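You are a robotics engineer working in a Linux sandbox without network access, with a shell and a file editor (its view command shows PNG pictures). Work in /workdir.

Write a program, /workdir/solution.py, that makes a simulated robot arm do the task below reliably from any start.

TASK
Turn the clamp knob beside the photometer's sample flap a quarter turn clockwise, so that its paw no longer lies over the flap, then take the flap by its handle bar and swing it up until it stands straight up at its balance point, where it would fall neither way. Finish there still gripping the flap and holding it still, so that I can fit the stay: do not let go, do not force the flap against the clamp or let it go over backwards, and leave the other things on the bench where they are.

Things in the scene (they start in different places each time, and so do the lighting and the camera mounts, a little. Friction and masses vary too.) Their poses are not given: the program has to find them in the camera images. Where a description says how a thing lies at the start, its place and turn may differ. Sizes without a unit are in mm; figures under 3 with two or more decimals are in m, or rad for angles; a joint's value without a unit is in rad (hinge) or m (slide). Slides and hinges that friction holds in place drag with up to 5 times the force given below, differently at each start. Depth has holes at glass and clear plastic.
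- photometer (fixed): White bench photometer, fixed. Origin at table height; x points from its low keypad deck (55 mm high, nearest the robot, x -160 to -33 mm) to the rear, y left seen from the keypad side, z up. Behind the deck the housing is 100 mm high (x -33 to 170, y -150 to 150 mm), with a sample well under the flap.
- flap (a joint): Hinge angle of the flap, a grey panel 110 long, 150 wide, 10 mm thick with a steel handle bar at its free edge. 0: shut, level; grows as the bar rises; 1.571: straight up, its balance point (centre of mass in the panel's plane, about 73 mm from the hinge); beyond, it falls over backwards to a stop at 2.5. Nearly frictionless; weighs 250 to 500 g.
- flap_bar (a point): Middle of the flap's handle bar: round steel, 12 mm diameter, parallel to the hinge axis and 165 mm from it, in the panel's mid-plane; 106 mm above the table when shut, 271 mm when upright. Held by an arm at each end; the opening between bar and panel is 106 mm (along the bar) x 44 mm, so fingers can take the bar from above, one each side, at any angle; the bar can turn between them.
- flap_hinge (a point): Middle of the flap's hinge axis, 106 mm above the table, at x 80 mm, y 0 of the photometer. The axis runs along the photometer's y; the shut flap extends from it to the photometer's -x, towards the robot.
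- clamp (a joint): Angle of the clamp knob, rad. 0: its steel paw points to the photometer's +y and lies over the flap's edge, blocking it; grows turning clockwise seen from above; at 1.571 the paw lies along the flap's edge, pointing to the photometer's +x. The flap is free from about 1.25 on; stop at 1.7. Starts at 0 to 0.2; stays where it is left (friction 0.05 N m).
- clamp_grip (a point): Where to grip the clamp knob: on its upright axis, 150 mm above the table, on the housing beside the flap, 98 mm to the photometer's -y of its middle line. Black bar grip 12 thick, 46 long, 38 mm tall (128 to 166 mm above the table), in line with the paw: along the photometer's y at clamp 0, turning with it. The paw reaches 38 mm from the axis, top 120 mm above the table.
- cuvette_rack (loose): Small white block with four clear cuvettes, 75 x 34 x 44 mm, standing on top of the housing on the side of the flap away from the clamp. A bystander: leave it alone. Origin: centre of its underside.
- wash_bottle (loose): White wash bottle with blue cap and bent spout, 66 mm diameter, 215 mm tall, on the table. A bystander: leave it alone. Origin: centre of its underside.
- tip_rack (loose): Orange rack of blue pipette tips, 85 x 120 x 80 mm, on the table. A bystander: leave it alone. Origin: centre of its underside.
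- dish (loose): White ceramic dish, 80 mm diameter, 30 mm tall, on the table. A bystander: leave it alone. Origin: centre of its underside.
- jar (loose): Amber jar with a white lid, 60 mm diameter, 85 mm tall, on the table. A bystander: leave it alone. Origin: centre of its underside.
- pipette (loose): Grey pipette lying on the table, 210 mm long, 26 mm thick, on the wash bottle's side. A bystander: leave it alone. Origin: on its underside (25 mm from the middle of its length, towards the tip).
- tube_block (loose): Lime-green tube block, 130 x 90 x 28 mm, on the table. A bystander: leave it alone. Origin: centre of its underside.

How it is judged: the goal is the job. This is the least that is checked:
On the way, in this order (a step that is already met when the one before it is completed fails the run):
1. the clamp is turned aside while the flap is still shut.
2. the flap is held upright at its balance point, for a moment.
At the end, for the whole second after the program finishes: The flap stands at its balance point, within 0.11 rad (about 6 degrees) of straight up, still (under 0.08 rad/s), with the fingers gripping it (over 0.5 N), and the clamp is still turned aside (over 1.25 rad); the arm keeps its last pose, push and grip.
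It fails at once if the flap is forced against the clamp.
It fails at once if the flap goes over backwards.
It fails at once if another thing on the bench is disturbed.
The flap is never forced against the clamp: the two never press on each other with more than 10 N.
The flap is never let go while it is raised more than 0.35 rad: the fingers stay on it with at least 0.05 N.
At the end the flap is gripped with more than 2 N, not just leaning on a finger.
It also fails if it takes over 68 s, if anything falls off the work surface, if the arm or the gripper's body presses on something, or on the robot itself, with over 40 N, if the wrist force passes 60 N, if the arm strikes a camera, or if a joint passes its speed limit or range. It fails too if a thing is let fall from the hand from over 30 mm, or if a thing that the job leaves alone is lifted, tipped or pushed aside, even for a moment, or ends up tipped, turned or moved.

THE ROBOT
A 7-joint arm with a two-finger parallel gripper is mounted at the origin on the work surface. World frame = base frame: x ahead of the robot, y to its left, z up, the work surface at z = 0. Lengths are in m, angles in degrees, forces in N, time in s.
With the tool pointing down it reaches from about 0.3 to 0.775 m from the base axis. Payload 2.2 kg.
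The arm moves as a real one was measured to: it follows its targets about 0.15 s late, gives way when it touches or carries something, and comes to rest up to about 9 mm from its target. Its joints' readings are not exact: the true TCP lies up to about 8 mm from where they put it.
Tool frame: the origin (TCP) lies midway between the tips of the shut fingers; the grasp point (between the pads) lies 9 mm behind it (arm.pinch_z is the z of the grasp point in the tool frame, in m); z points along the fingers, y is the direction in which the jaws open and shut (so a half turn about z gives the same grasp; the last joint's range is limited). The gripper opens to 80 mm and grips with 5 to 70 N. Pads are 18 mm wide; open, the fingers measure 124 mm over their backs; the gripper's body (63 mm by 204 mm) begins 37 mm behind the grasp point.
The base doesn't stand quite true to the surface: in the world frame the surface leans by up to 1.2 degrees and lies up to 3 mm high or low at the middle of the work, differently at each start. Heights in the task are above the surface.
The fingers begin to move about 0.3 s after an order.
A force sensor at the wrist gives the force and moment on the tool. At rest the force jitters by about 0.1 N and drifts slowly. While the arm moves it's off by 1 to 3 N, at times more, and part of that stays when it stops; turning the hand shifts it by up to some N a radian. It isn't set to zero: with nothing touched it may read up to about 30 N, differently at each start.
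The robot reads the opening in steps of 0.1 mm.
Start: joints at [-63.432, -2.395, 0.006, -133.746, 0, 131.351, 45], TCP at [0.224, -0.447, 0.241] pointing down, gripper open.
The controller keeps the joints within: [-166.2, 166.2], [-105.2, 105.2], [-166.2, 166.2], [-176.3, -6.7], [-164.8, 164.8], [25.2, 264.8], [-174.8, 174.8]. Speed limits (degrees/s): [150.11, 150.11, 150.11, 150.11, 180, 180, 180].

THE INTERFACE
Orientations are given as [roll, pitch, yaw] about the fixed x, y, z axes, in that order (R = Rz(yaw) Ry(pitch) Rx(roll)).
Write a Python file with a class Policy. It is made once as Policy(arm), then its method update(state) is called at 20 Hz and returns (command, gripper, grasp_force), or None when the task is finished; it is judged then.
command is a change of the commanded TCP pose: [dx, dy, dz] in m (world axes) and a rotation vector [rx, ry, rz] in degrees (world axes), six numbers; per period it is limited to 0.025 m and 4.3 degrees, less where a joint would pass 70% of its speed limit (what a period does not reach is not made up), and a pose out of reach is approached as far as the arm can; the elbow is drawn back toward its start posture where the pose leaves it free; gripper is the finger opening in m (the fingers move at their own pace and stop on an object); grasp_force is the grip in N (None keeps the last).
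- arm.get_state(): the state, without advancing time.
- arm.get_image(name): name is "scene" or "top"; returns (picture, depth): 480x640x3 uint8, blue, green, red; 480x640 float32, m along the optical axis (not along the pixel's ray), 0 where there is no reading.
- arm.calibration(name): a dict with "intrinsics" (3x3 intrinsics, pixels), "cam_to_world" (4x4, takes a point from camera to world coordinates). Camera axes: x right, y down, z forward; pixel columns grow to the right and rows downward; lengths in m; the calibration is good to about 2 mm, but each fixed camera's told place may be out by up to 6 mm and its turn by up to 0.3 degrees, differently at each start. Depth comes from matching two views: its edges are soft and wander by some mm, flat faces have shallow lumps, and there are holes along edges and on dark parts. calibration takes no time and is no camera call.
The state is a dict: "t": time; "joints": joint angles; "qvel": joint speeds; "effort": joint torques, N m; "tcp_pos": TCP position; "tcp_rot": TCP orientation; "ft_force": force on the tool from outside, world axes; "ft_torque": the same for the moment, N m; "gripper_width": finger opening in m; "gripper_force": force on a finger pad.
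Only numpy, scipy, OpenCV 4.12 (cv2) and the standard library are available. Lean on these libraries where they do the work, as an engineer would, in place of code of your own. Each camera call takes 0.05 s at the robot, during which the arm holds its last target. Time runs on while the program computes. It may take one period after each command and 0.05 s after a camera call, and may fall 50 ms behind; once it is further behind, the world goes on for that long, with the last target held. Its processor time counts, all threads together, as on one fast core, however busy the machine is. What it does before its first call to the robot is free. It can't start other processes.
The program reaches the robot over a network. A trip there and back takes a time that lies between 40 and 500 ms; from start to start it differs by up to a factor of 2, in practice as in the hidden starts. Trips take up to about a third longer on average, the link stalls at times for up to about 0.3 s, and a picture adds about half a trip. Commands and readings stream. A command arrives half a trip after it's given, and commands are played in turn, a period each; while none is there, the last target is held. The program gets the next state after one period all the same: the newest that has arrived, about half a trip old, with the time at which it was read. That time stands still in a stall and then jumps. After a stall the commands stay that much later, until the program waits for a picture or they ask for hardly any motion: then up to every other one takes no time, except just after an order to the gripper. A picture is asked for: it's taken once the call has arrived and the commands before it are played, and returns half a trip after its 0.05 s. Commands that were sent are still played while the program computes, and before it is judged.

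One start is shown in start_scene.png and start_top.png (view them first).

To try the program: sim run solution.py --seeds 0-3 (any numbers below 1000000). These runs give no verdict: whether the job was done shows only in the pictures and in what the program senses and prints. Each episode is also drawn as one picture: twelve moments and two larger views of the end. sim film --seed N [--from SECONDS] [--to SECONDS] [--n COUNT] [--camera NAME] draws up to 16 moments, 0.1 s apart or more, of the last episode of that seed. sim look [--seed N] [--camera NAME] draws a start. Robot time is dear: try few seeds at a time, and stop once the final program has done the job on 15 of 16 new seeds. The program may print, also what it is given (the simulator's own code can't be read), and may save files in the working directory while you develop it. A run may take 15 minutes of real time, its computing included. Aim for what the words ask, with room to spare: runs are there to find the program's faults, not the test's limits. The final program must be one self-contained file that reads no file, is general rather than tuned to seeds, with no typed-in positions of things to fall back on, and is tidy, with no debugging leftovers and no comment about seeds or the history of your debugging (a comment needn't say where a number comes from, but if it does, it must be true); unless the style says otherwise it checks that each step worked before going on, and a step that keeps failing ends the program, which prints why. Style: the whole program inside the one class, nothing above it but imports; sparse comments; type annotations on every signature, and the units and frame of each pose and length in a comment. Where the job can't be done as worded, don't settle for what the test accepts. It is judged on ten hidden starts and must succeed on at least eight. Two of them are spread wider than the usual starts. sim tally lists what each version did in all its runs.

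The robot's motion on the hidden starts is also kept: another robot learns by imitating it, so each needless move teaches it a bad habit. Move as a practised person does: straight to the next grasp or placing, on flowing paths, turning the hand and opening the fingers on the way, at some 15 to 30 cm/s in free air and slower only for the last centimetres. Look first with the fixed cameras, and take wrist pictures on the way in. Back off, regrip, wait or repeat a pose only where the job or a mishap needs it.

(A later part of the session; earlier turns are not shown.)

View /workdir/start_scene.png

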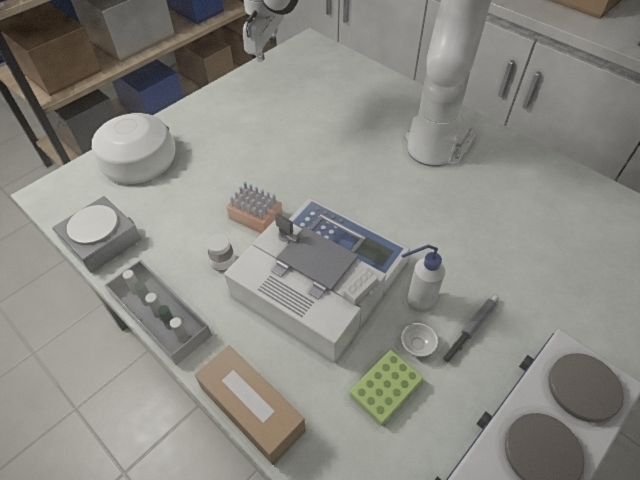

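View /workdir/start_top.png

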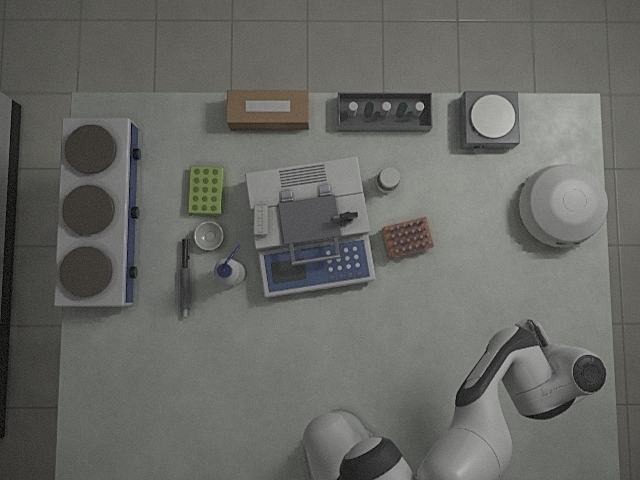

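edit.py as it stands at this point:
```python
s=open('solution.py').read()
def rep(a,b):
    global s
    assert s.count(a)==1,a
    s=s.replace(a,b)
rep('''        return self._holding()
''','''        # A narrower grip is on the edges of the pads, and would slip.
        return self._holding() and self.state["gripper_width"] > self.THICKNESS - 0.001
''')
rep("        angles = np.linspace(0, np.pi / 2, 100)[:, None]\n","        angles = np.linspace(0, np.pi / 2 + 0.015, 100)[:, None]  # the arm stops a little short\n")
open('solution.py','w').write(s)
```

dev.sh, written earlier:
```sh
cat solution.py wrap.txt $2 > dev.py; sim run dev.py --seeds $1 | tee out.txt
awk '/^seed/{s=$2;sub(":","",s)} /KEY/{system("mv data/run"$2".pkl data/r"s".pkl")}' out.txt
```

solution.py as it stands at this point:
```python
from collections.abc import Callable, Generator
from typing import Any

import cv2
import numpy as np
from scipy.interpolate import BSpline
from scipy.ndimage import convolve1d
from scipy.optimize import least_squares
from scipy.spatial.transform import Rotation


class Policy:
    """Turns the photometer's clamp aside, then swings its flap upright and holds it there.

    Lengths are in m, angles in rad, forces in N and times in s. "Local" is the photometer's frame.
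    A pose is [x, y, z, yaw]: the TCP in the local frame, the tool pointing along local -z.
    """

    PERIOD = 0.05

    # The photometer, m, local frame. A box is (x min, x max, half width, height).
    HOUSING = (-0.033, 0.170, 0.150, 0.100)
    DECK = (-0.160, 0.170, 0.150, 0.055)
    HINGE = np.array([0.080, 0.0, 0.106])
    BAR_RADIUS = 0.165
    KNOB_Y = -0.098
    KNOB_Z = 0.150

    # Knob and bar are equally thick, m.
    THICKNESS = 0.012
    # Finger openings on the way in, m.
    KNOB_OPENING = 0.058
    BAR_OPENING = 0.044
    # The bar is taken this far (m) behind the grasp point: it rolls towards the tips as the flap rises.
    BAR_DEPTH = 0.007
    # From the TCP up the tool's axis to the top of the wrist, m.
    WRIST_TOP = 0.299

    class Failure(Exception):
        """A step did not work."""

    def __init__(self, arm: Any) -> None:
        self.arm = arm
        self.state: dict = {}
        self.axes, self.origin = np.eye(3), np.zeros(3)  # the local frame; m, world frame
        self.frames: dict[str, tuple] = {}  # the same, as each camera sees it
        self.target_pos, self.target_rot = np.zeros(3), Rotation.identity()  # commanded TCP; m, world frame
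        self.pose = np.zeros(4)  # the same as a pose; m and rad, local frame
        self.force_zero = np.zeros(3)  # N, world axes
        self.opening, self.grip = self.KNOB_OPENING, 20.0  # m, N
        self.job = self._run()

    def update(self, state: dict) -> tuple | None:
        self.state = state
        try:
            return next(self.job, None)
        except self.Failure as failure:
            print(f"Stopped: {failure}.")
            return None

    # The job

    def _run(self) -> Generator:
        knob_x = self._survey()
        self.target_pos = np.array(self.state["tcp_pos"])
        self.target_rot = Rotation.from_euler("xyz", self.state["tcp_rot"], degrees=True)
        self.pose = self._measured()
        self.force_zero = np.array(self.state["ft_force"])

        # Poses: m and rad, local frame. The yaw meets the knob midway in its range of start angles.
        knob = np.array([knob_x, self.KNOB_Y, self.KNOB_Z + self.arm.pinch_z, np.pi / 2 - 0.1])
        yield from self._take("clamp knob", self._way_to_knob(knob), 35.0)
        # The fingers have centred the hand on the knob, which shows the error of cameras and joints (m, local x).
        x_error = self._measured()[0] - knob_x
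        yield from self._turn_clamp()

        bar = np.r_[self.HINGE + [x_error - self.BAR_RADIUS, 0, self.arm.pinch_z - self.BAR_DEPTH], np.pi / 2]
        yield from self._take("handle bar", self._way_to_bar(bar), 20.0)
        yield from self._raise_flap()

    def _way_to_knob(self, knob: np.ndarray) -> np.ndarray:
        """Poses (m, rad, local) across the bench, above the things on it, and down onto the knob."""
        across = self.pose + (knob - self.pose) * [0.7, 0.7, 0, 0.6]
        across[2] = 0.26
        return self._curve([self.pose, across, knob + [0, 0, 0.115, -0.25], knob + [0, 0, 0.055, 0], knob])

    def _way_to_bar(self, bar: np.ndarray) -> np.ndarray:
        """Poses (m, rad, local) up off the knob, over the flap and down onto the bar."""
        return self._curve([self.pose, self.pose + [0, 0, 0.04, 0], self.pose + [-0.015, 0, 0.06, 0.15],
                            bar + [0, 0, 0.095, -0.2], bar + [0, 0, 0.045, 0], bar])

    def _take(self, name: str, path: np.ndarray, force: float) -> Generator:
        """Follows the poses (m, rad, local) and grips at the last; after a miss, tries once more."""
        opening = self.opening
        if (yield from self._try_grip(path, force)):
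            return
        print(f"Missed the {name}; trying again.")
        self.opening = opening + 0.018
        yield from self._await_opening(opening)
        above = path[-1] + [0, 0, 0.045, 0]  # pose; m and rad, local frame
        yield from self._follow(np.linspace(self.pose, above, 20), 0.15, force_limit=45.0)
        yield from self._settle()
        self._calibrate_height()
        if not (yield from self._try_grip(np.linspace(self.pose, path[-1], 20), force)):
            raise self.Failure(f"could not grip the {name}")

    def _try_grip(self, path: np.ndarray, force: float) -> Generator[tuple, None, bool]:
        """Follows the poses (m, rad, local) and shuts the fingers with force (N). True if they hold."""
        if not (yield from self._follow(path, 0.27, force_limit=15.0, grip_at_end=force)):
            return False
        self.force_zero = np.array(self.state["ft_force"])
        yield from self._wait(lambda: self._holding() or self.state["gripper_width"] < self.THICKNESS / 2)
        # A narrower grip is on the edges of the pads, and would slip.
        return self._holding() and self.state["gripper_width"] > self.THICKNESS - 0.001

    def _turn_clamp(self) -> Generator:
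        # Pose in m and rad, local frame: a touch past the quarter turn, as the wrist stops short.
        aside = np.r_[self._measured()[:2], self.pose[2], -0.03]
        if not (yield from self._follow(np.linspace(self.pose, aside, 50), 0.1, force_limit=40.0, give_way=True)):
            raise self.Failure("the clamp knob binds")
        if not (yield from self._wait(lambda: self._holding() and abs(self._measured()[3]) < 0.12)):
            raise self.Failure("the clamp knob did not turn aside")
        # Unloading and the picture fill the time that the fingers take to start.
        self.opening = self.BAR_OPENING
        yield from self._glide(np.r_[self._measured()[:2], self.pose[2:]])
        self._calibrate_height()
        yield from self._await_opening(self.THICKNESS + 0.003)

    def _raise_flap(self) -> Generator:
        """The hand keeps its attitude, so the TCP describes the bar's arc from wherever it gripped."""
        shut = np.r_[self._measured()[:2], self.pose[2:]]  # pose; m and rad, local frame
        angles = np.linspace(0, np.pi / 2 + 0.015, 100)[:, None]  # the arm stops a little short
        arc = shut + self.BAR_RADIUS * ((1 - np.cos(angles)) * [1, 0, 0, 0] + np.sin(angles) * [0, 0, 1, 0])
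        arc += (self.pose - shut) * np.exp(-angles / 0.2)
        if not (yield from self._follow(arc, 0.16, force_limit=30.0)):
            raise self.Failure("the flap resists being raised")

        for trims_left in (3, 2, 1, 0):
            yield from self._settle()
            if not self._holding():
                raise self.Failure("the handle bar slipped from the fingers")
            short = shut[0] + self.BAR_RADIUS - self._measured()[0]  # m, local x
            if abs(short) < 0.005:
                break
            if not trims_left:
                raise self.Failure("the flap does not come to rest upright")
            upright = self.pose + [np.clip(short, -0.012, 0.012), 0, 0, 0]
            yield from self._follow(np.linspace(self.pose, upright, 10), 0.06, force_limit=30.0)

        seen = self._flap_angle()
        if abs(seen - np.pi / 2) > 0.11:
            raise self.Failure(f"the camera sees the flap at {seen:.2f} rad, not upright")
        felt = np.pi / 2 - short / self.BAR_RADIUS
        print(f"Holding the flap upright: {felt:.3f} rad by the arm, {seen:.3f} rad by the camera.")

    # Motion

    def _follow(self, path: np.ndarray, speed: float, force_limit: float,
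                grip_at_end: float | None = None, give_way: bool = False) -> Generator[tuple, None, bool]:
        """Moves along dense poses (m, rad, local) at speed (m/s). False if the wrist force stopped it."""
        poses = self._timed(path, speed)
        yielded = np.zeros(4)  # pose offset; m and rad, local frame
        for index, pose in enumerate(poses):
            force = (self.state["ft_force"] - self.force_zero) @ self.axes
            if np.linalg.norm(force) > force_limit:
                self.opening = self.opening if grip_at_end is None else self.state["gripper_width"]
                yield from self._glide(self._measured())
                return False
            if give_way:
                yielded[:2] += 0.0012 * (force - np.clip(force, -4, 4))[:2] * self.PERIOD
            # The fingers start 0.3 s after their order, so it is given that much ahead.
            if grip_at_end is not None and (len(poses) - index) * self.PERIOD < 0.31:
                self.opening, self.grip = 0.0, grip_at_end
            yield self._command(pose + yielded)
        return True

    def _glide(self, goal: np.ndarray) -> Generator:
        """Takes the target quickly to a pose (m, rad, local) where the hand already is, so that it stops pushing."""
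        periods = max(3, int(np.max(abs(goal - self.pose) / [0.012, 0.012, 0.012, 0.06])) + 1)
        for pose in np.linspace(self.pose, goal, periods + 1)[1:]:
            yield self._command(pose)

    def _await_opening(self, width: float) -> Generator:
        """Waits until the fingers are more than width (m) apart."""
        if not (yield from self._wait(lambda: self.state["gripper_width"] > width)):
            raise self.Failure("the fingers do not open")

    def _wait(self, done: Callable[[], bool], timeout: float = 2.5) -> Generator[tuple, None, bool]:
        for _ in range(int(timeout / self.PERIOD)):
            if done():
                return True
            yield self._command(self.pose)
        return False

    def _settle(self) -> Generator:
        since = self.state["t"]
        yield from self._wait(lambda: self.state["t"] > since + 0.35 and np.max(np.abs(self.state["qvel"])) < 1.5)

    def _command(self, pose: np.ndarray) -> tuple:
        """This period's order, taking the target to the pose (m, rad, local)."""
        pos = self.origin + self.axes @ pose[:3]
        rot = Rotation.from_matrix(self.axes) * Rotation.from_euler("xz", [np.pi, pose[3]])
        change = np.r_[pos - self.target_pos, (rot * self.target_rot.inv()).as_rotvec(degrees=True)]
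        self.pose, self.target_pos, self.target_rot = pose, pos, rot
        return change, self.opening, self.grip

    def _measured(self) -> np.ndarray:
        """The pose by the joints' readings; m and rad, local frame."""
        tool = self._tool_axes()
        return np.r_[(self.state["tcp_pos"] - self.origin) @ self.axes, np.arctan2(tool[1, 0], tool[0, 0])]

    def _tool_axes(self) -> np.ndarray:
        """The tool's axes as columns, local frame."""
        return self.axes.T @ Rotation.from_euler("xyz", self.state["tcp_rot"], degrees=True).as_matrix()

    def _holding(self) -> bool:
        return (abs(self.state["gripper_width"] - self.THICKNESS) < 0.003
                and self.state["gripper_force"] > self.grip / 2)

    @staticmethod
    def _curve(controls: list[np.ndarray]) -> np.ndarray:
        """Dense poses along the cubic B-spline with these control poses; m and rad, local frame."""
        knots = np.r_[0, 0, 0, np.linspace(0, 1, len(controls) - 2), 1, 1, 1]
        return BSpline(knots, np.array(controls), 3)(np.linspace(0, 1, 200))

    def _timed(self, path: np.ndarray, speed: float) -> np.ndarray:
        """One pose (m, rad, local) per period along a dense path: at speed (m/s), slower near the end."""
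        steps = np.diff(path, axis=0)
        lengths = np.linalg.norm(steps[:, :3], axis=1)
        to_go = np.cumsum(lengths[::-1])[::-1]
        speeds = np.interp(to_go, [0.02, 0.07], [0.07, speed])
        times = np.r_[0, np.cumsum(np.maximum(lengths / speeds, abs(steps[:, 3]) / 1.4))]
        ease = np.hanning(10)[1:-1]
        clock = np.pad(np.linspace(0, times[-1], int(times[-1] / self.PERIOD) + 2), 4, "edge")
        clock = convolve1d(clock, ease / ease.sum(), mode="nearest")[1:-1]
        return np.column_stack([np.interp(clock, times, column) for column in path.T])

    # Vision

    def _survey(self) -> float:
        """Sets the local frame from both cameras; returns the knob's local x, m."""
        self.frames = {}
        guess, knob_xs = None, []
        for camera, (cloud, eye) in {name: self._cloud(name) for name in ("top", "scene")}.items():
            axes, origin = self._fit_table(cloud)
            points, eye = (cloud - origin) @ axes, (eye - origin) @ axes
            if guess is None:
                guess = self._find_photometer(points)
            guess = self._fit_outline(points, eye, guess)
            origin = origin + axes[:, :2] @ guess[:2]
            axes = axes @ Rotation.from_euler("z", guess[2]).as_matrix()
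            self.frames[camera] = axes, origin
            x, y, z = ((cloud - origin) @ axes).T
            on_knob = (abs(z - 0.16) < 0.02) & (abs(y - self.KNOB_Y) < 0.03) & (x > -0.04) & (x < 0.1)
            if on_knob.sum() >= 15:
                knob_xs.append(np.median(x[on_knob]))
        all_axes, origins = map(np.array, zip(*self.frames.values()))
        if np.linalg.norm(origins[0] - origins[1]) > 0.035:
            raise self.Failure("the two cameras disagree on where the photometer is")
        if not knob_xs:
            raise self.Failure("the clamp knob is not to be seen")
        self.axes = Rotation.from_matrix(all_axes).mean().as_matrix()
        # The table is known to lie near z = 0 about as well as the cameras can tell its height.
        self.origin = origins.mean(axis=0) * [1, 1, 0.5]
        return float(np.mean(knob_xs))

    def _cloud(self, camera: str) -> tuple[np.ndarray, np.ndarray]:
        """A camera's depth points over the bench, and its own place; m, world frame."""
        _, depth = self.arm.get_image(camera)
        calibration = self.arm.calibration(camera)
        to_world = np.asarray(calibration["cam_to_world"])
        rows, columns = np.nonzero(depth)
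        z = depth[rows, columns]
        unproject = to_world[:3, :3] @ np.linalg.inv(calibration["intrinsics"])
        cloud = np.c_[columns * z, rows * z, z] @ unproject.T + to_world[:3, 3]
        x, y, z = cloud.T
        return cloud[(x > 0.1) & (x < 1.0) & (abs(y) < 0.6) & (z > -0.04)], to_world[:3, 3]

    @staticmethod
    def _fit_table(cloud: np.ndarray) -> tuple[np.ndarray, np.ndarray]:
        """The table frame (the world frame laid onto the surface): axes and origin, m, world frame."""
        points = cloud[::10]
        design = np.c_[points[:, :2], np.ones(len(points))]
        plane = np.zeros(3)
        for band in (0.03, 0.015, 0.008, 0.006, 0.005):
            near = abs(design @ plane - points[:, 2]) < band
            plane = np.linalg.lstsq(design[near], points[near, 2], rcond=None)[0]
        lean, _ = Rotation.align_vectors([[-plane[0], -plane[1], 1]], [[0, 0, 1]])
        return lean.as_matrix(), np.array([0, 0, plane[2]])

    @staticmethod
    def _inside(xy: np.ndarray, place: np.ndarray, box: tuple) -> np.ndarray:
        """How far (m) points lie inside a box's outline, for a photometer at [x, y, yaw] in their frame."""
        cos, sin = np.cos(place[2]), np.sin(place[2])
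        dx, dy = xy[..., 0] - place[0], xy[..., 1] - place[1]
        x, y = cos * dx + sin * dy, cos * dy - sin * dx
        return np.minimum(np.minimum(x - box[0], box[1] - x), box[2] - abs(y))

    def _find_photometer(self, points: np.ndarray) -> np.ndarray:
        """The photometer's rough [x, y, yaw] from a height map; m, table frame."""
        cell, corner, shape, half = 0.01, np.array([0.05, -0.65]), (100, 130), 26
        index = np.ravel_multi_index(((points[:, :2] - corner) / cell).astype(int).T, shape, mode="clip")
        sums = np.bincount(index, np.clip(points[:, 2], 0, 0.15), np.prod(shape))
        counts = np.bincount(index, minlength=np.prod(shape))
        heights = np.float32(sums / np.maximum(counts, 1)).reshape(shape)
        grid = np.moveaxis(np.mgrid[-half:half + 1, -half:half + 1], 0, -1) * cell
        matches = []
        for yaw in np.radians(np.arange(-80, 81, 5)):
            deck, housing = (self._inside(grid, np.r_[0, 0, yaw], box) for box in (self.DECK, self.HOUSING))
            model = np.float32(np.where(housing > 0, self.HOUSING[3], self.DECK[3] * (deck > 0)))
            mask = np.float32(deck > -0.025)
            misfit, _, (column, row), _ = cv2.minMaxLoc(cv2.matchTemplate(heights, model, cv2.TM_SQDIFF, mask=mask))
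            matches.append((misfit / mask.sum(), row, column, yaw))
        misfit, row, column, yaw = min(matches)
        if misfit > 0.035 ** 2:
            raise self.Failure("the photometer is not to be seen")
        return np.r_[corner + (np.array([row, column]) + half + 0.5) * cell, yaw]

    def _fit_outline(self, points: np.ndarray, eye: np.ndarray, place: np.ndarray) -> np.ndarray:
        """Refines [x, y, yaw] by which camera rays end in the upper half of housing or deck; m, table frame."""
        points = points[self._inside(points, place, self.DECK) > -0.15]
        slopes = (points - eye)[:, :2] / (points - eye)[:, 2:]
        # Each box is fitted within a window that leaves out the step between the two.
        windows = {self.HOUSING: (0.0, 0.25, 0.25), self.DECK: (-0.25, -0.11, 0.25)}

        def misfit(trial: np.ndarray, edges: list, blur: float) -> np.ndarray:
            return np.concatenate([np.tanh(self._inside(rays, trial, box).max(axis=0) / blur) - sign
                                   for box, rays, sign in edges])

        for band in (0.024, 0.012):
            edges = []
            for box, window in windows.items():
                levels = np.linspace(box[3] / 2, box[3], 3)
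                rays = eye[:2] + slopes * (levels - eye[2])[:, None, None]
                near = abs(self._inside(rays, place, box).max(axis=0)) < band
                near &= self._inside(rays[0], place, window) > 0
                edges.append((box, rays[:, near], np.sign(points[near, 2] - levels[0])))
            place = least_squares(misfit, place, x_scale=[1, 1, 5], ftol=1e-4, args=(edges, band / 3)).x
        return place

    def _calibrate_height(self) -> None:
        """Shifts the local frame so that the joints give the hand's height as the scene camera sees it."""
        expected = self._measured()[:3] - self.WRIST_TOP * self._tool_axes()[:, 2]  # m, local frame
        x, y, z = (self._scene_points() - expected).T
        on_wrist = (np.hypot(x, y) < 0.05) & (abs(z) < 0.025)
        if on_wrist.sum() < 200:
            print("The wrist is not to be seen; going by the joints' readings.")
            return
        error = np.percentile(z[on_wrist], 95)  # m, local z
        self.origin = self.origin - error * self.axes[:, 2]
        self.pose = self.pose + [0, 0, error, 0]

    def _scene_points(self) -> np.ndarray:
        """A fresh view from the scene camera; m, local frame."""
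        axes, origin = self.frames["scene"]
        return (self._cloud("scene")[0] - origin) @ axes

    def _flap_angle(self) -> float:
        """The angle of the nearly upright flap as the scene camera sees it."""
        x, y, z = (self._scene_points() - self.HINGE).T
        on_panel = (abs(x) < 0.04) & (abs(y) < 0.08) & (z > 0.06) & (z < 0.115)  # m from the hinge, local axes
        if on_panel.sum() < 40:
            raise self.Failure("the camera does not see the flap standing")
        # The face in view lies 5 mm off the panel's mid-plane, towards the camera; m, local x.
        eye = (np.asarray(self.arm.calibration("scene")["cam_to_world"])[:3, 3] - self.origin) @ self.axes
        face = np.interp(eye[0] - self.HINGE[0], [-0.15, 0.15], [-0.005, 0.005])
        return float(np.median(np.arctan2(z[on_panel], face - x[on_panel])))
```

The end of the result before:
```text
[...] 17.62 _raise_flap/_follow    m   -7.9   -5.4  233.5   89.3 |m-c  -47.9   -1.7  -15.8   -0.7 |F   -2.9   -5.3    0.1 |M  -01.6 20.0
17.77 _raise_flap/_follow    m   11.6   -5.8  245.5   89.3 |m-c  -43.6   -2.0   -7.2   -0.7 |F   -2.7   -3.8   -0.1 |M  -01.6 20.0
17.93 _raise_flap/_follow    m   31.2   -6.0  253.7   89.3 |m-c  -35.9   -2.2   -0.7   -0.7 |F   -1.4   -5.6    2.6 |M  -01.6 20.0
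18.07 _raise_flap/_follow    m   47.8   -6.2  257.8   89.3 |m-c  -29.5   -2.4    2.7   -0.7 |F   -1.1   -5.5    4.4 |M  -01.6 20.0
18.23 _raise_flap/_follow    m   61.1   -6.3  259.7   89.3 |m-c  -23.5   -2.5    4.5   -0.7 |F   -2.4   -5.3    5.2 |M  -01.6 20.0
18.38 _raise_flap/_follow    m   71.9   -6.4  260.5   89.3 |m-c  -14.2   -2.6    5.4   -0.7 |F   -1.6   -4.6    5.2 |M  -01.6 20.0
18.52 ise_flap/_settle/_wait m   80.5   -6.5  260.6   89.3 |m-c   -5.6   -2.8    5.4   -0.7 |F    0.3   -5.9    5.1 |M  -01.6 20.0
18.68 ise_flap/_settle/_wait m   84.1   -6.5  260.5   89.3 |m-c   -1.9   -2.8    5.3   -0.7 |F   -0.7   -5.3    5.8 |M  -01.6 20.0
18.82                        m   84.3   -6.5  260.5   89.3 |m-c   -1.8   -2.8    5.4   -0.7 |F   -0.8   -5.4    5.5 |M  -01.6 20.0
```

```bash
cd /workdir; cat > edit.py <<'E'
s=open('solution.py').read()
def rep(a,b):
    global s
    assert s.count(a)==1,a
    s=s.replace(a,b)
rep("[0.02, 0.07], [0.07, speed]","[0.032, 0.08], [0.075, speed]")
rep("        arc += (self.pose - shut) * np.exp(-angles / 0.2)\n","")
rep('''        poses = self._timed(path, speed)
''','''        poses = self._timed(path, speed)
        # Where the path starts off the present target, the gap is closed on the way.
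        poses += (self.pose - path[0]) * np.clip(1 - np.arange(1, len(poses) + 1) / 8, 0, 1)[:, None]
''')
rep('''        since = self.state["t"]
        yield from self._wait(lambda: self.state["t"] > since + 0.35 and np.max(np.abs(self.state["qvel"])) < 1.5)
''','''        """Waits until the hand has come to rest."""
        for _ in range(12):
            before = self.state
            yield from self._wait(lambda: self.state["t"] > before["t"] + 0.12)
            if np.linalg.norm(self.state["tcp_pos"] - before["tcp_pos"]) < 0.0004:
                return
''')
rep('''                self.opening = self.opening if grip_at_end is None else self.state["gripper_width"]
''','''                self.opening = opening
''')
rep('''        yielded = np.zeros(4)''','''        opening = self.opening
        yielded = np.zeros(4)''')
open('solution.py','w').write(s)
E
python3 edit.py
bash dev.sh 100-105 | grep -v -E "KEY|drawn|printed"; python3 sm.py 100 101 102 103 104 105
```

View /workdir/a.png

```bash
cd /workdir; cat solution.py
```

```text
seed 100: ran (13.52 s, 0.14 s of it while the program computed)
  peaks (forces smoothed over 0.04 s; joint_speed as a share of its limit): {'wrist_N': 11.89, 'joint_speed': 0.42}
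    Holding the flap upright: 1.578 rad by the arm, 1.566 rad by the camera.
seed 101: ran (13.47 s, 0.14 s of it while the program computed)
  peaks (forces smoothed over 0.04 s; joint_speed as a share of its limit): {'wrist_N': 10.09, 'joint_speed': 0.43}
    Holding the flap upright: 1.583 rad by the arm, 1.567 rad by the camera.
seed 102: ran (13.67 s, 0.14 s of it while the program computed)
  peaks (forces smoothed over 0.04 s; joint_speed as a share of its limit): {'wrist_N': 10.66, 'joint_speed': 0.43}
    Holding the flap upright: 1.577 rad by the arm, 1.551 rad by the camera.
seed 103: ran (13.72 s, 0.14 s of it while the program computed)
  peaks (forces smoothed over 0.04 s; joint_speed as a share of its limit): {'wrist_N': 11.95, 'joint_speed': 0.4}
    Holding the flap upright: 1.568 rad by the arm, 1.549 rad by the camera.
seed 104: ran (13.2 s, 0.13 s of it while the program computed)
  peaks (forces smoothed over 0.04 s; joint_speed as a share of its limit): {'wrist_N': 12.47, 'joint_speed': 0.41}
    Holding the flap upright: 1.572 rad by the arm, 1.553 rad by the camera.
seed 105: ran (14.11 s, 0.13 s of it while the program computed)
  peaks (forces smoothed over 0.04 s; joint_speed as a share of its limit): {'wrist_N': 12.36, 'joint_speed': 0.42}
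    Holding the flap upright: 1.573 rad by the arm, 1.534 rad by the camera.
6 run
100 at [517. -37.] yaw   8 dz  2.9 turn dxy [ 3. -4.] clamp 1.58 depth 13.4->7.9 w 11.6-11.8 gmin 20 Fsw 10 slope 1.544 trims 0
101 at [511.  21.] yaw -15 dz  1.9 turn dxy [ 4. -5.] clamp 1.58 depth 12.2->7.6 w 11.6-11.8 gmin 13 Fsw 10 slope 1.549 trims 0
102 at [496. 104.] yaw -16 dz  0.1 turn dxy [ 3. -4.] clamp 1.57 depth 12.9->10.4 w 11.6-11.8 gmin 20 Fsw 9 slope 1.552 trims 0
103 at [607.   7.] yaw   8 dz -0.8 turn dxy [ 8. -9.] clamp 1.57 depth 12.7->9.5 w 11.6-11.8 gmin 20 Fsw 8 slope 1.559 trims 0
104 at [568. -52.] yaw   3 dz -1.8 turn dxy [ 8. -9.] clamp 1.57 depth 13.1->8.3 w 11.6-11.8 gmin 20 Fsw 8 slope 1.591 trims 0
105 at [506. 118.] yaw  21 dz -1.5 turn dxy [ 8. -9.] clamp 1.58 depth 12.8->9.0 w 11.6-11.8 gmin 12 Fsw 9 slope 1.547 trims 0
```

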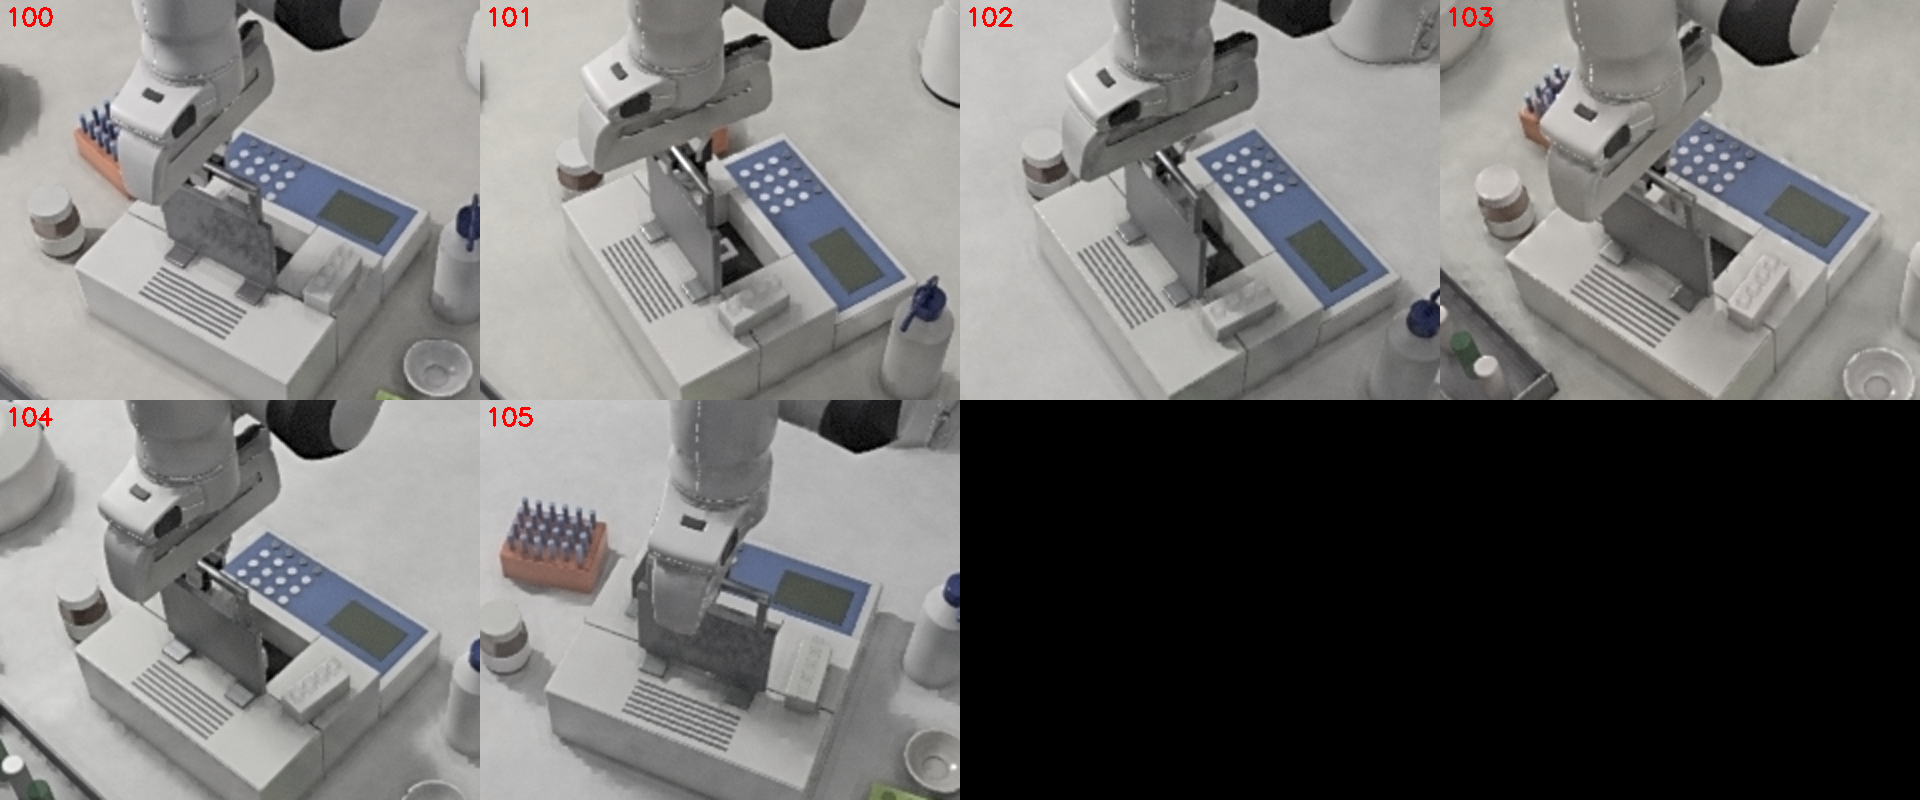

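```text
from collections.abc import Callable, Generator
from typing import Any

import cv2
import numpy as np
from scipy.interpolate import BSpline
from scipy.ndimage import convolve1d
from scipy.optimize import least_squares
from scipy.spatial.transform import Rotation


class Policy:
    """Turns the photometer's clamp aside, then swings its flap upright and holds it there.

    Lengths are in m, angles in rad, forces in N and times in s. "Local" is the photometer's frame.
    A pose is [x, y, z, yaw]: the TCP in the local frame, the tool pointing along local -z.
    """

    PERIOD = 0.05

    # The photometer, m, local frame. A box is (x min, x max, half width, height).
    HOUSING = (-0.033, 0.170, 0.150, 0.100)
    DECK = (-0.160, 0.170, 0.150, 0.055)
    HINGE = np.array([0.080, 0.0, 0.106])
    BAR_RADIUS = 0.165
    KNOB_Y = -0.098
    KNOB_Z = 0.150

    # Knob and bar are equally thick, m.
    THICKNESS = 0.012
    # Finger openings on the way in, m.
    KNOB_OPENING = 0.058
    BAR_OPENING = 0.044
    # The bar is taken this far (m) behind the grasp point: it rolls towards the tips as the flap rises.
    BAR_DEPTH = 0.007
    # From the TCP up the tool's axis to the top of the wrist, m.
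    WRIST_TOP = 0.299

    class Failure(Exception):
        """A step did not work."""

    def __init__(self, arm: Any) -> None:
        self.arm = arm
        self.state: dict = {}
        self.axes, self.origin = np.eye(3), np.zeros(3)  # the local frame; m, world frame
        self.frames: dict[str, tuple] = {}  # the same, as each camera sees it
        self.target_pos, self.target_rot = np.zeros(3), Rotation.identity()  # commanded TCP; m, world frame
        self.pose = np.zeros(4)  # the same as a pose; m and rad, local frame
        self.force_zero = np.zeros(3)  # N, world axes
        self.opening, self.grip = self.KNOB_OPENING, 20.0  # m, N
        self.job = self._run()

    def update(self, state: dict) -> tuple | None:
        self.state = state
        try:
            return next(self.job, None)
        except self.Failure as failure:
            print(f"Stopped: {failure}.")
            return None

    # The job

    def _run(self) -> Generator:
        knob_x = self._survey()
        self.target_pos = np.array(self.state["tcp_pos"])
        self.target_rot = Rotation.from_euler("xyz", self.state["tcp_rot"], degrees=True)
        self.pose = self._measured()
        self.force_zero = np.array(self.state["ft_force"])

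        # Poses: m and rad, local frame. The yaw meets the knob midway in its range of start angles.
        knob = np.array([knob_x, self.KNOB_Y, self.KNOB_Z + self.arm.pinch_z, np.pi / 2 - 0.1])
        yield from self._take("clamp knob", self._way_to_knob(knob), 35.0)
        # The fingers have centred the hand on the knob, which shows the error of cameras and joints (m, local x).
        x_error = self._measured()[0] - knob_x
        yield from self._turn_clamp()

        bar = np.r_[self.HINGE + [x_error - self.BAR_RADIUS, 0, self.arm.pinch_z - self.BAR_DEPTH], np.pi / 2]
        yield from self._take("handle bar", self._way_to_bar(bar), 20.0)
        yield from self._raise_flap()

    def _way_to_knob(self, knob: np.ndarray) -> np.ndarray:
        """Poses (m, rad, local) across the bench, above the things on it, and down onto the knob."""
        across = self.pose + (knob - self.pose) * [0.7, 0.7, 0, 0.6]
        across[2] = 0.26
        return self._curve([self.pose, across, knob + [0, 0, 0.115, -0.25], knob + [0, 0, 0.055, 0], knob])

    def _way_to_bar(self, bar: np.ndarray) -> np.ndarray:
        """Poses (m, rad, local) up off the knob, over the flap and down onto the bar."""
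        return self._curve([self.pose, self.pose + [0, 0, 0.04, 0], self.pose + [-0.015, 0, 0.06, 0.15],
                            bar + [0, 0, 0.095, -0.2], bar + [0, 0, 0.045, 0], bar])

    def _take(self, name: str, path: np.ndarray, force: float) -> Generator:
        """Follows the poses (m, rad, local) and grips at the last; after a miss, tries once more."""
        opening = self.opening
        if (yield from self._try_grip(path, force)):
            return
        print(f"Missed the {name}; trying again.")
        self.opening = opening + 0.018
        yield from self._await_opening(opening)
        above = path[-1] + [0, 0, 0.045, 0]  # pose; m and rad, local frame
        yield from self._follow(np.linspace(self.pose, above, 20), 0.15, force_limit=45.0)
        yield from self._settle()
        self._calibrate_height()
        if not (yield from self._try_grip(np.linspace(self.pose, path[-1], 20), force)):
            raise self.Failure(f"could not grip the {name}")

    def _try_grip(self, path: np.ndarray, force: float) -> Generator[tuple, None, bool]:
        """Follows the poses (m, rad, local) and shuts the fingers with force (N). True if they hold."""
        if not (yield from self._follow(path, 0.27, force_limit=15.0, grip_at_end=force)):
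            return False
        self.force_zero = np.array(self.state["ft_force"])
        yield from self._wait(lambda: self._holding() or self.state["gripper_width"] < self.THICKNESS / 2)
        # A narrower grip is on the edges of the pads, and would slip.
        return self._holding() and self.state["gripper_width"] > self.THICKNESS - 0.001

    def _turn_clamp(self) -> Generator:
        # Pose in m and rad, local frame: a touch past the quarter turn, as the wrist stops short.
        aside = np.r_[self._measured()[:2], self.pose[2], -0.03]
        if not (yield from self._follow(np.linspace(self.pose, aside, 50), 0.1, force_limit=40.0, give_way=True)):
            raise self.Failure("the clamp knob binds")
        if not (yield from self._wait(lambda: self._holding() and abs(self._measured()[3]) < 0.12)):
            raise self.Failure("the clamp knob did not turn aside")
        # Unloading and the picture fill the time that the fingers take to start.
        self.opening = self.BAR_OPENING
        yield from self._glide(np.r_[self._measured()[:2], self.pose[2:]])
        self._calibrate_height()
        yield from self._await_opening(self.THICKNESS + 0.003)

    def _raise_flap(self) -> Generator:
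        """The hand keeps its attitude, so the TCP describes the bar's arc from wherever it gripped."""
        shut = np.r_[self._measured()[:2], self.pose[2:]]  # pose; m and rad, local frame
        angles = np.linspace(0, np.pi / 2 + 0.015, 100)[:, None]  # the arm stops a little short
        arc = shut + self.BAR_RADIUS * ((1 - np.cos(angles)) * [1, 0, 0, 0] + np.sin(angles) * [0, 0, 1, 0])
        if not (yield from self._follow(arc, 0.16, force_limit=30.0)):
            raise self.Failure("the flap resists being raised")

        for trims_left in (3, 2, 1, 0):
            yield from self._settle()
            if not self._holding():
                raise self.Failure("the handle bar slipped from the fingers")
            short = shut[0] + self.BAR_RADIUS - self._measured()[0]  # m, local x
            if abs(short) < 0.005:
                break
            if not trims_left:
                raise self.Failure("the flap does not come to rest upright")
            upright = self.pose + [np.clip(short, -0.012, 0.012), 0, 0, 0]
            yield from self._follow(np.linspace(self.pose, upright, 10), 0.06, force_limit=30.0)

        seen = self._flap_angle()
        if abs(seen - np.pi / 2) > 0.11:
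            raise self.Failure(f"the camera sees the flap at {seen:.2f} rad, not upright")
        felt = np.pi / 2 - short / self.BAR_RADIUS
        print(f"Holding the flap upright: {felt:.3f} rad by the arm, {seen:.3f} rad by the camera.")

    # Motion

    def _follow(self, path: np.ndarray, speed: float, force_limit: float,
                grip_at_end: float | None = None, give_way: bool = False) -> Generator[tuple, None, bool]:
        """Moves along dense poses (m, rad, local) at speed (m/s). False if the wrist force stopped it."""
        poses = self._timed(path, speed)
        # Where the path starts off the present target, the gap is closed on the way.
        poses += (self.pose - path[0]) * np.clip(1 - np.arange(1, len(poses) + 1) / 8, 0, 1)[:, None]
        opening = self.opening
        yielded = np.zeros(4)  # pose offset; m and rad, local frame
        for index, pose in enumerate(poses):
            force = (self.state["ft_force"] - self.force_zero) @ self.axes
            if np.linalg.norm(force) > force_limit:
                self.opening = opening
                yield from self._glide(self._measured())
                return False
            if give_way:
                yielded[:2] += 0.0012 * (force - np.clip(force, -4, 4))[:2] * self.PERIOD
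            # The fingers start 0.3 s after their order, so it is given that much ahead.
            if grip_at_end is not None and (len(poses) - index) * self.PERIOD < 0.31:
                self.opening, self.grip = 0.0, grip_at_end
            yield self._command(pose + yielded)
        return True

    def _glide(self, goal: np.ndarray) -> Generator:
        """Takes the target quickly to a pose (m, rad, local) where the hand already is, so that it stops pushing."""
        periods = max(3, int(np.max(abs(goal - self.pose) / [0.012, 0.012, 0.012, 0.06])) + 1)
        for pose in np.linspace(self.pose, goal, periods + 1)[1:]:
            yield self._command(pose)

    def _await_opening(self, width: float) -> Generator:
        """Waits until the fingers are more than width (m) apart."""
        if not (yield from self._wait(lambda: self.state["gripper_width"] > width)):
            raise self.Failure("the fingers do not open")

    def _wait(self, done: Callable[[], bool], timeout: float = 2.5) -> Generator[tuple, None, bool]:
        for _ in range(int(timeout / self.PERIOD)):
            if done():
                return True
            yield self._command(self.pose)
        return False

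    def _settle(self) -> Generator:
        """Waits until the hand has come to rest."""
        for _ in range(12):
            before = self.state
            yield from self._wait(lambda: self.state["t"] > before["t"] + 0.12)
            if np.linalg.norm(self.state["tcp_pos"] - before["tcp_pos"]) < 0.0004:
                return

    def _command(self, pose: np.ndarray) -> tuple:
        """This period's order, taking the target to the pose (m, rad, local)."""
        pos = self.origin + self.axes @ pose[:3]
        rot = Rotation.from_matrix(self.axes) * Rotation.from_euler("xz", [np.pi, pose[3]])
        change = np.r_[pos - self.target_pos, (rot * self.target_rot.inv()).as_rotvec(degrees=True)]
        self.pose, self.target_pos, self.target_rot = pose, pos, rot
        return change, self.opening, self.grip

    def _measured(self) -> np.ndarray:
        """The pose by the joints' readings; m and rad, local frame."""
        tool = self._tool_axes()
        return np.r_[(self.state["tcp_pos"] - self.origin) @ self.axes, np.arctan2(tool[1, 0], tool[0, 0])]

    def _tool_axes(self) -> np.ndarray:
        """The tool's axes as columns, local frame."""
        return self.axes.T @ Rotation.from_euler("xyz", self.state["tcp_rot"], degrees=True).as_matrix()

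    def _holding(self) -> bool:
        return (abs(self.state["gripper_width"] - self.THICKNESS) < 0.003
                and self.state["gripper_force"] > self.grip / 2)

    @staticmethod
    def _curve(controls: list[np.ndarray]) -> np.ndarray:
        """Dense poses along the cubic B-spline with these control poses; m and rad, local frame."""
        knots = np.r_[0, 0, 0, np.linspace(0, 1, len(controls) - 2), 1, 1, 1]
        return BSpline(knots, np.array(controls), 3)(np.linspace(0, 1, 200))

    def _timed(self, path: np.ndarray, speed: float) -> np.ndarray:
        """One pose (m, rad, local) per period along a dense path: at speed (m/s), slower near the end."""
        steps = np.diff(path, axis=0)
        lengths = np.linalg.norm(steps[:, :3], axis=1)
        to_go = np.cumsum(lengths[::-1])[::-1]
        speeds = np.interp(to_go, [0.032, 0.08], [0.075, speed])
        times = np.r_[0, np.cumsum(np.maximum(lengths / speeds, abs(steps[:, 3]) / 1.4))]
        ease = np.hanning(10)[1:-1]
        clock = np.pad(np.linspace(0, times[-1], int(times[-1] / self.PERIOD) + 2), 4, "edge")
        clock = convolve1d(clock, ease / ease.sum(), mode="nearest")[1:-1]
        return np.column_stack([np.interp(clock, times, column) for column in path.T])

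    # Vision

    def _survey(self) -> float:
        """Sets the local frame from both cameras; returns the knob's local x, m."""
        self.frames = {}
        guess, knob_xs = None, []
        for camera, (cloud, eye) in {name: self._cloud(name) for name in ("top", "scene")}.items():
            axes, origin = self._fit_table(cloud)
            points, eye = (cloud - origin) @ axes, (eye - origin) @ axes
            if guess is None:
                guess = self._find_photometer(points)
            guess = self._fit_outline(points, eye, guess)
            origin = origin + axes[:, :2] @ guess[:2]
            axes = axes @ Rotation.from_euler("z", guess[2]).as_matrix()
            self.frames[camera] = axes, origin
            x, y, z = ((cloud - origin) @ axes).T
            on_knob = (abs(z - 0.16) < 0.02) & (abs(y - self.KNOB_Y) < 0.03) & (x > -0.04) & (x < 0.1)
            if on_knob.sum() >= 15:
                knob_xs.append(np.median(x[on_knob]))
        all_axes, origins = map(np.array, zip(*self.frames.values()))
        if np.linalg.norm(origins[0] - origins[1]) > 0.035:
            raise self.Failure("the two cameras disagree on where the photometer is")
        if not knob_xs:
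            raise self.Failure("the clamp knob is not to be seen")
        self.axes = Rotation.from_matrix(all_axes).mean().as_matrix()
        # The table is known to lie near z = 0 about as well as the cameras can tell its height.
        self.origin = origins.mean(axis=0) * [1, 1, 0.5]
        return float(np.mean(knob_xs))

    def _cloud(self, camera: str) -> tuple[np.ndarray, np.ndarray]:
        """A camera's depth points over the bench, and its own place; m, world frame."""
        _, depth = self.arm.get_image(camera)
        calibration = self.arm.calibration(camera)
        to_world = np.asarray(calibration["cam_to_world"])
        rows, columns = np.nonzero(depth)
        z = depth[rows, columns]
        unproject = to_world[:3, :3] @ np.linalg.inv(calibration["intrinsics"])
        cloud = np.c_[columns * z, rows * z, z] @ unproject.T + to_world[:3, 3]
        x, y, z = cloud.T
        return cloud[(x > 0.1) & (x < 1.0) & (abs(y) < 0.6) & (z > -0.04)], to_world[:3, 3]

    @staticmethod
    def _fit_table(cloud: np.ndarray) -> tuple[np.ndarray, np.ndarray]:
        """The table frame (the world frame laid onto the surface): axes and origin, m, world frame."""
        points = cloud[::10]
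        design = np.c_[points[:, :2], np.ones(len(points))]
        plane = np.zeros(3)
        for band in (0.03, 0.015, 0.008, 0.006, 0.005):
            near = abs(design @ plane - points[:, 2]) < band
            plane = np.linalg.lstsq(design[near], points[near, 2], rcond=None)[0]
        lean, _ = Rotation.align_vectors([[-plane[0], -plane[1], 1]], [[0, 0, 1]])
        return lean.as_matrix(), np.array([0, 0, plane[2]])

    @staticmethod
    def _inside(xy: np.ndarray, place: np.ndarray, box: tuple) -> np.ndarray:
        """How far (m) points lie inside a box's outline, for a photometer at [x, y, yaw] in their frame."""
        cos, sin = np.cos(place[2]), np.sin(place[2])
        dx, dy = xy[..., 0] - place[0], xy[..., 1] - place[1]
        x, y = cos * dx + sin * dy, cos * dy - sin * dx
        return np.minimum(np.minimum(x - box[0], box[1] - x), box[2] - abs(y))

    def _find_photometer(self, points: np.ndarray) -> np.ndarray:
        """The photometer's rough [x, y, yaw] from a height map; m, table frame."""
        cell, corner, shape, half = 0.01, np.array([0.05, -0.65]), (100, 130), 26
        index = np.ravel_multi_index(((points[:, :2] - corner) / cell).astype(int).T, shape, mode="clip")
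        sums = np.bincount(index, np.clip(points[:, 2], 0, 0.15), np.prod(shape))
        counts = np.bincount(index, minlength=np.prod(shape))
        heights = np.float32(sums / np.maximum(counts, 1)).reshape(shape)
        grid = np.moveaxis(np.mgrid[-half:half + 1, -half:half + 1], 0, -1) * cell
        matches = []
        for yaw in np.radians(np.arange(-80, 81, 5)):
            deck, housing = (self._inside(grid, np.r_[0, 0, yaw], box) for box in (self.DECK, self.HOUSING))
            model = np.float32(np.where(housing > 0, self.HOUSING[3], self.DECK[3] * (deck > 0)))
            mask = np.float32(deck > -0.025)
            misfit, _, (column, row), _ = cv2.minMaxLoc(cv2.matchTemplate(heights, model, cv2.TM_SQDIFF, mask=mask))
            matches.append((misfit / mask.sum(), row, column, yaw))
        misfit, row, column, yaw = min(matches)
        if misfit > 0.035 ** 2:
            raise self.Failure("the photometer is not to be seen")
        return np.r_[corner + (np.array([row, column]) + half + 0.5) * cell, yaw]

    def _fit_outline(self, points: np.ndarray, eye: np.ndarray, place: np.ndarray) -> np.ndarray:
        """Refines [x, y, yaw] by which camera rays end in the upper half of housing or deck; m, table frame."""
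        points = points[self._inside(points, place, self.DECK) > -0.15]
        slopes = (points - eye)[:, :2] / (points - eye)[:, 2:]
        # Each box is fitted within a window that leaves out the step between the two.
        windows = {self.HOUSING: (0.0, 0.25, 0.25), self.DECK: (-0.25, -0.11, 0.25)}

        def misfit(trial: np.ndarray, edges: list, blur: float) -> np.ndarray:
            return np.concatenate([np.tanh(self._inside(rays, trial, box).max(axis=0) / blur) - sign
                                   for box, rays, sign in edges])

        for band in (0.024, 0.012):
            edges = []
            for box, window in windows.items():
                levels = np.linspace(box[3] / 2, box[3], 3)
                rays = eye[:2] + slopes * (levels - eye[2])[:, None, None]
                near = abs(self._inside(rays, place, box).max(axis=0)) < band
                near &= self._inside(rays[0], place, window) > 0
                edges.append((box, rays[:, near], np.sign(points[near, 2] - levels[0])))
            place = least_squares(misfit, place, x_scale=[1, 1, 5], ftol=1e-4, args=(edges, band / 3)).x
        return place

    def _calibrate_height(self) -> None:
        """Shifts the local frame so that the joints give the hand's height as the scene camera sees it."""
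        expected = self._measured()[:3] - self.WRIST_TOP * self._tool_axes()[:, 2]  # m, local frame
        x, y, z = (self._scene_points() - expected).T
        on_wrist = (np.hypot(x, y) < 0.05) & (abs(z) < 0.025)
        if on_wrist.sum() < 200:
            print("The wrist is not to be seen; going by the joints' readings.")
            return
        error = np.percentile(z[on_wrist], 95)  # m, local z
        self.origin = self.origin - error * self.axes[:, 2]
        self.pose = self.pose + [0, 0, error, 0]

    def _scene_points(self) -> np.ndarray:
        """A fresh view from the scene camera; m, local frame."""
        axes, origin = self.frames["scene"]
        return (self._cloud("scene")[0] - origin) @ axes

    def _flap_angle(self) -> float:
        """The angle of the nearly upright flap as the scene camera sees it."""
        x, y, z = (self._scene_points() - self.HINGE).T
        on_panel = (abs(x) < 0.04) & (abs(y) < 0.08) & (z > 0.06) & (z < 0.115)  # m from the hinge, local axes
        if on_panel.sum() < 40:
            raise self.Failure("the camera does not see the flap standing")
        # The face in view lies 5 mm off the panel's mid-plane, towards the camera; m, local x.
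        eye = (np.asarray(self.arm.calibration("scene")["cam_to_world"])[:3, 3] - self.origin) @ self.axes
        face = np.interp(eye[0] - self.HINGE[0], [-0.15, 0.15], [-0.005, 0.005])
        return float(np.median(np.arctan2(z[on_panel], face - x[on_panel])))
```

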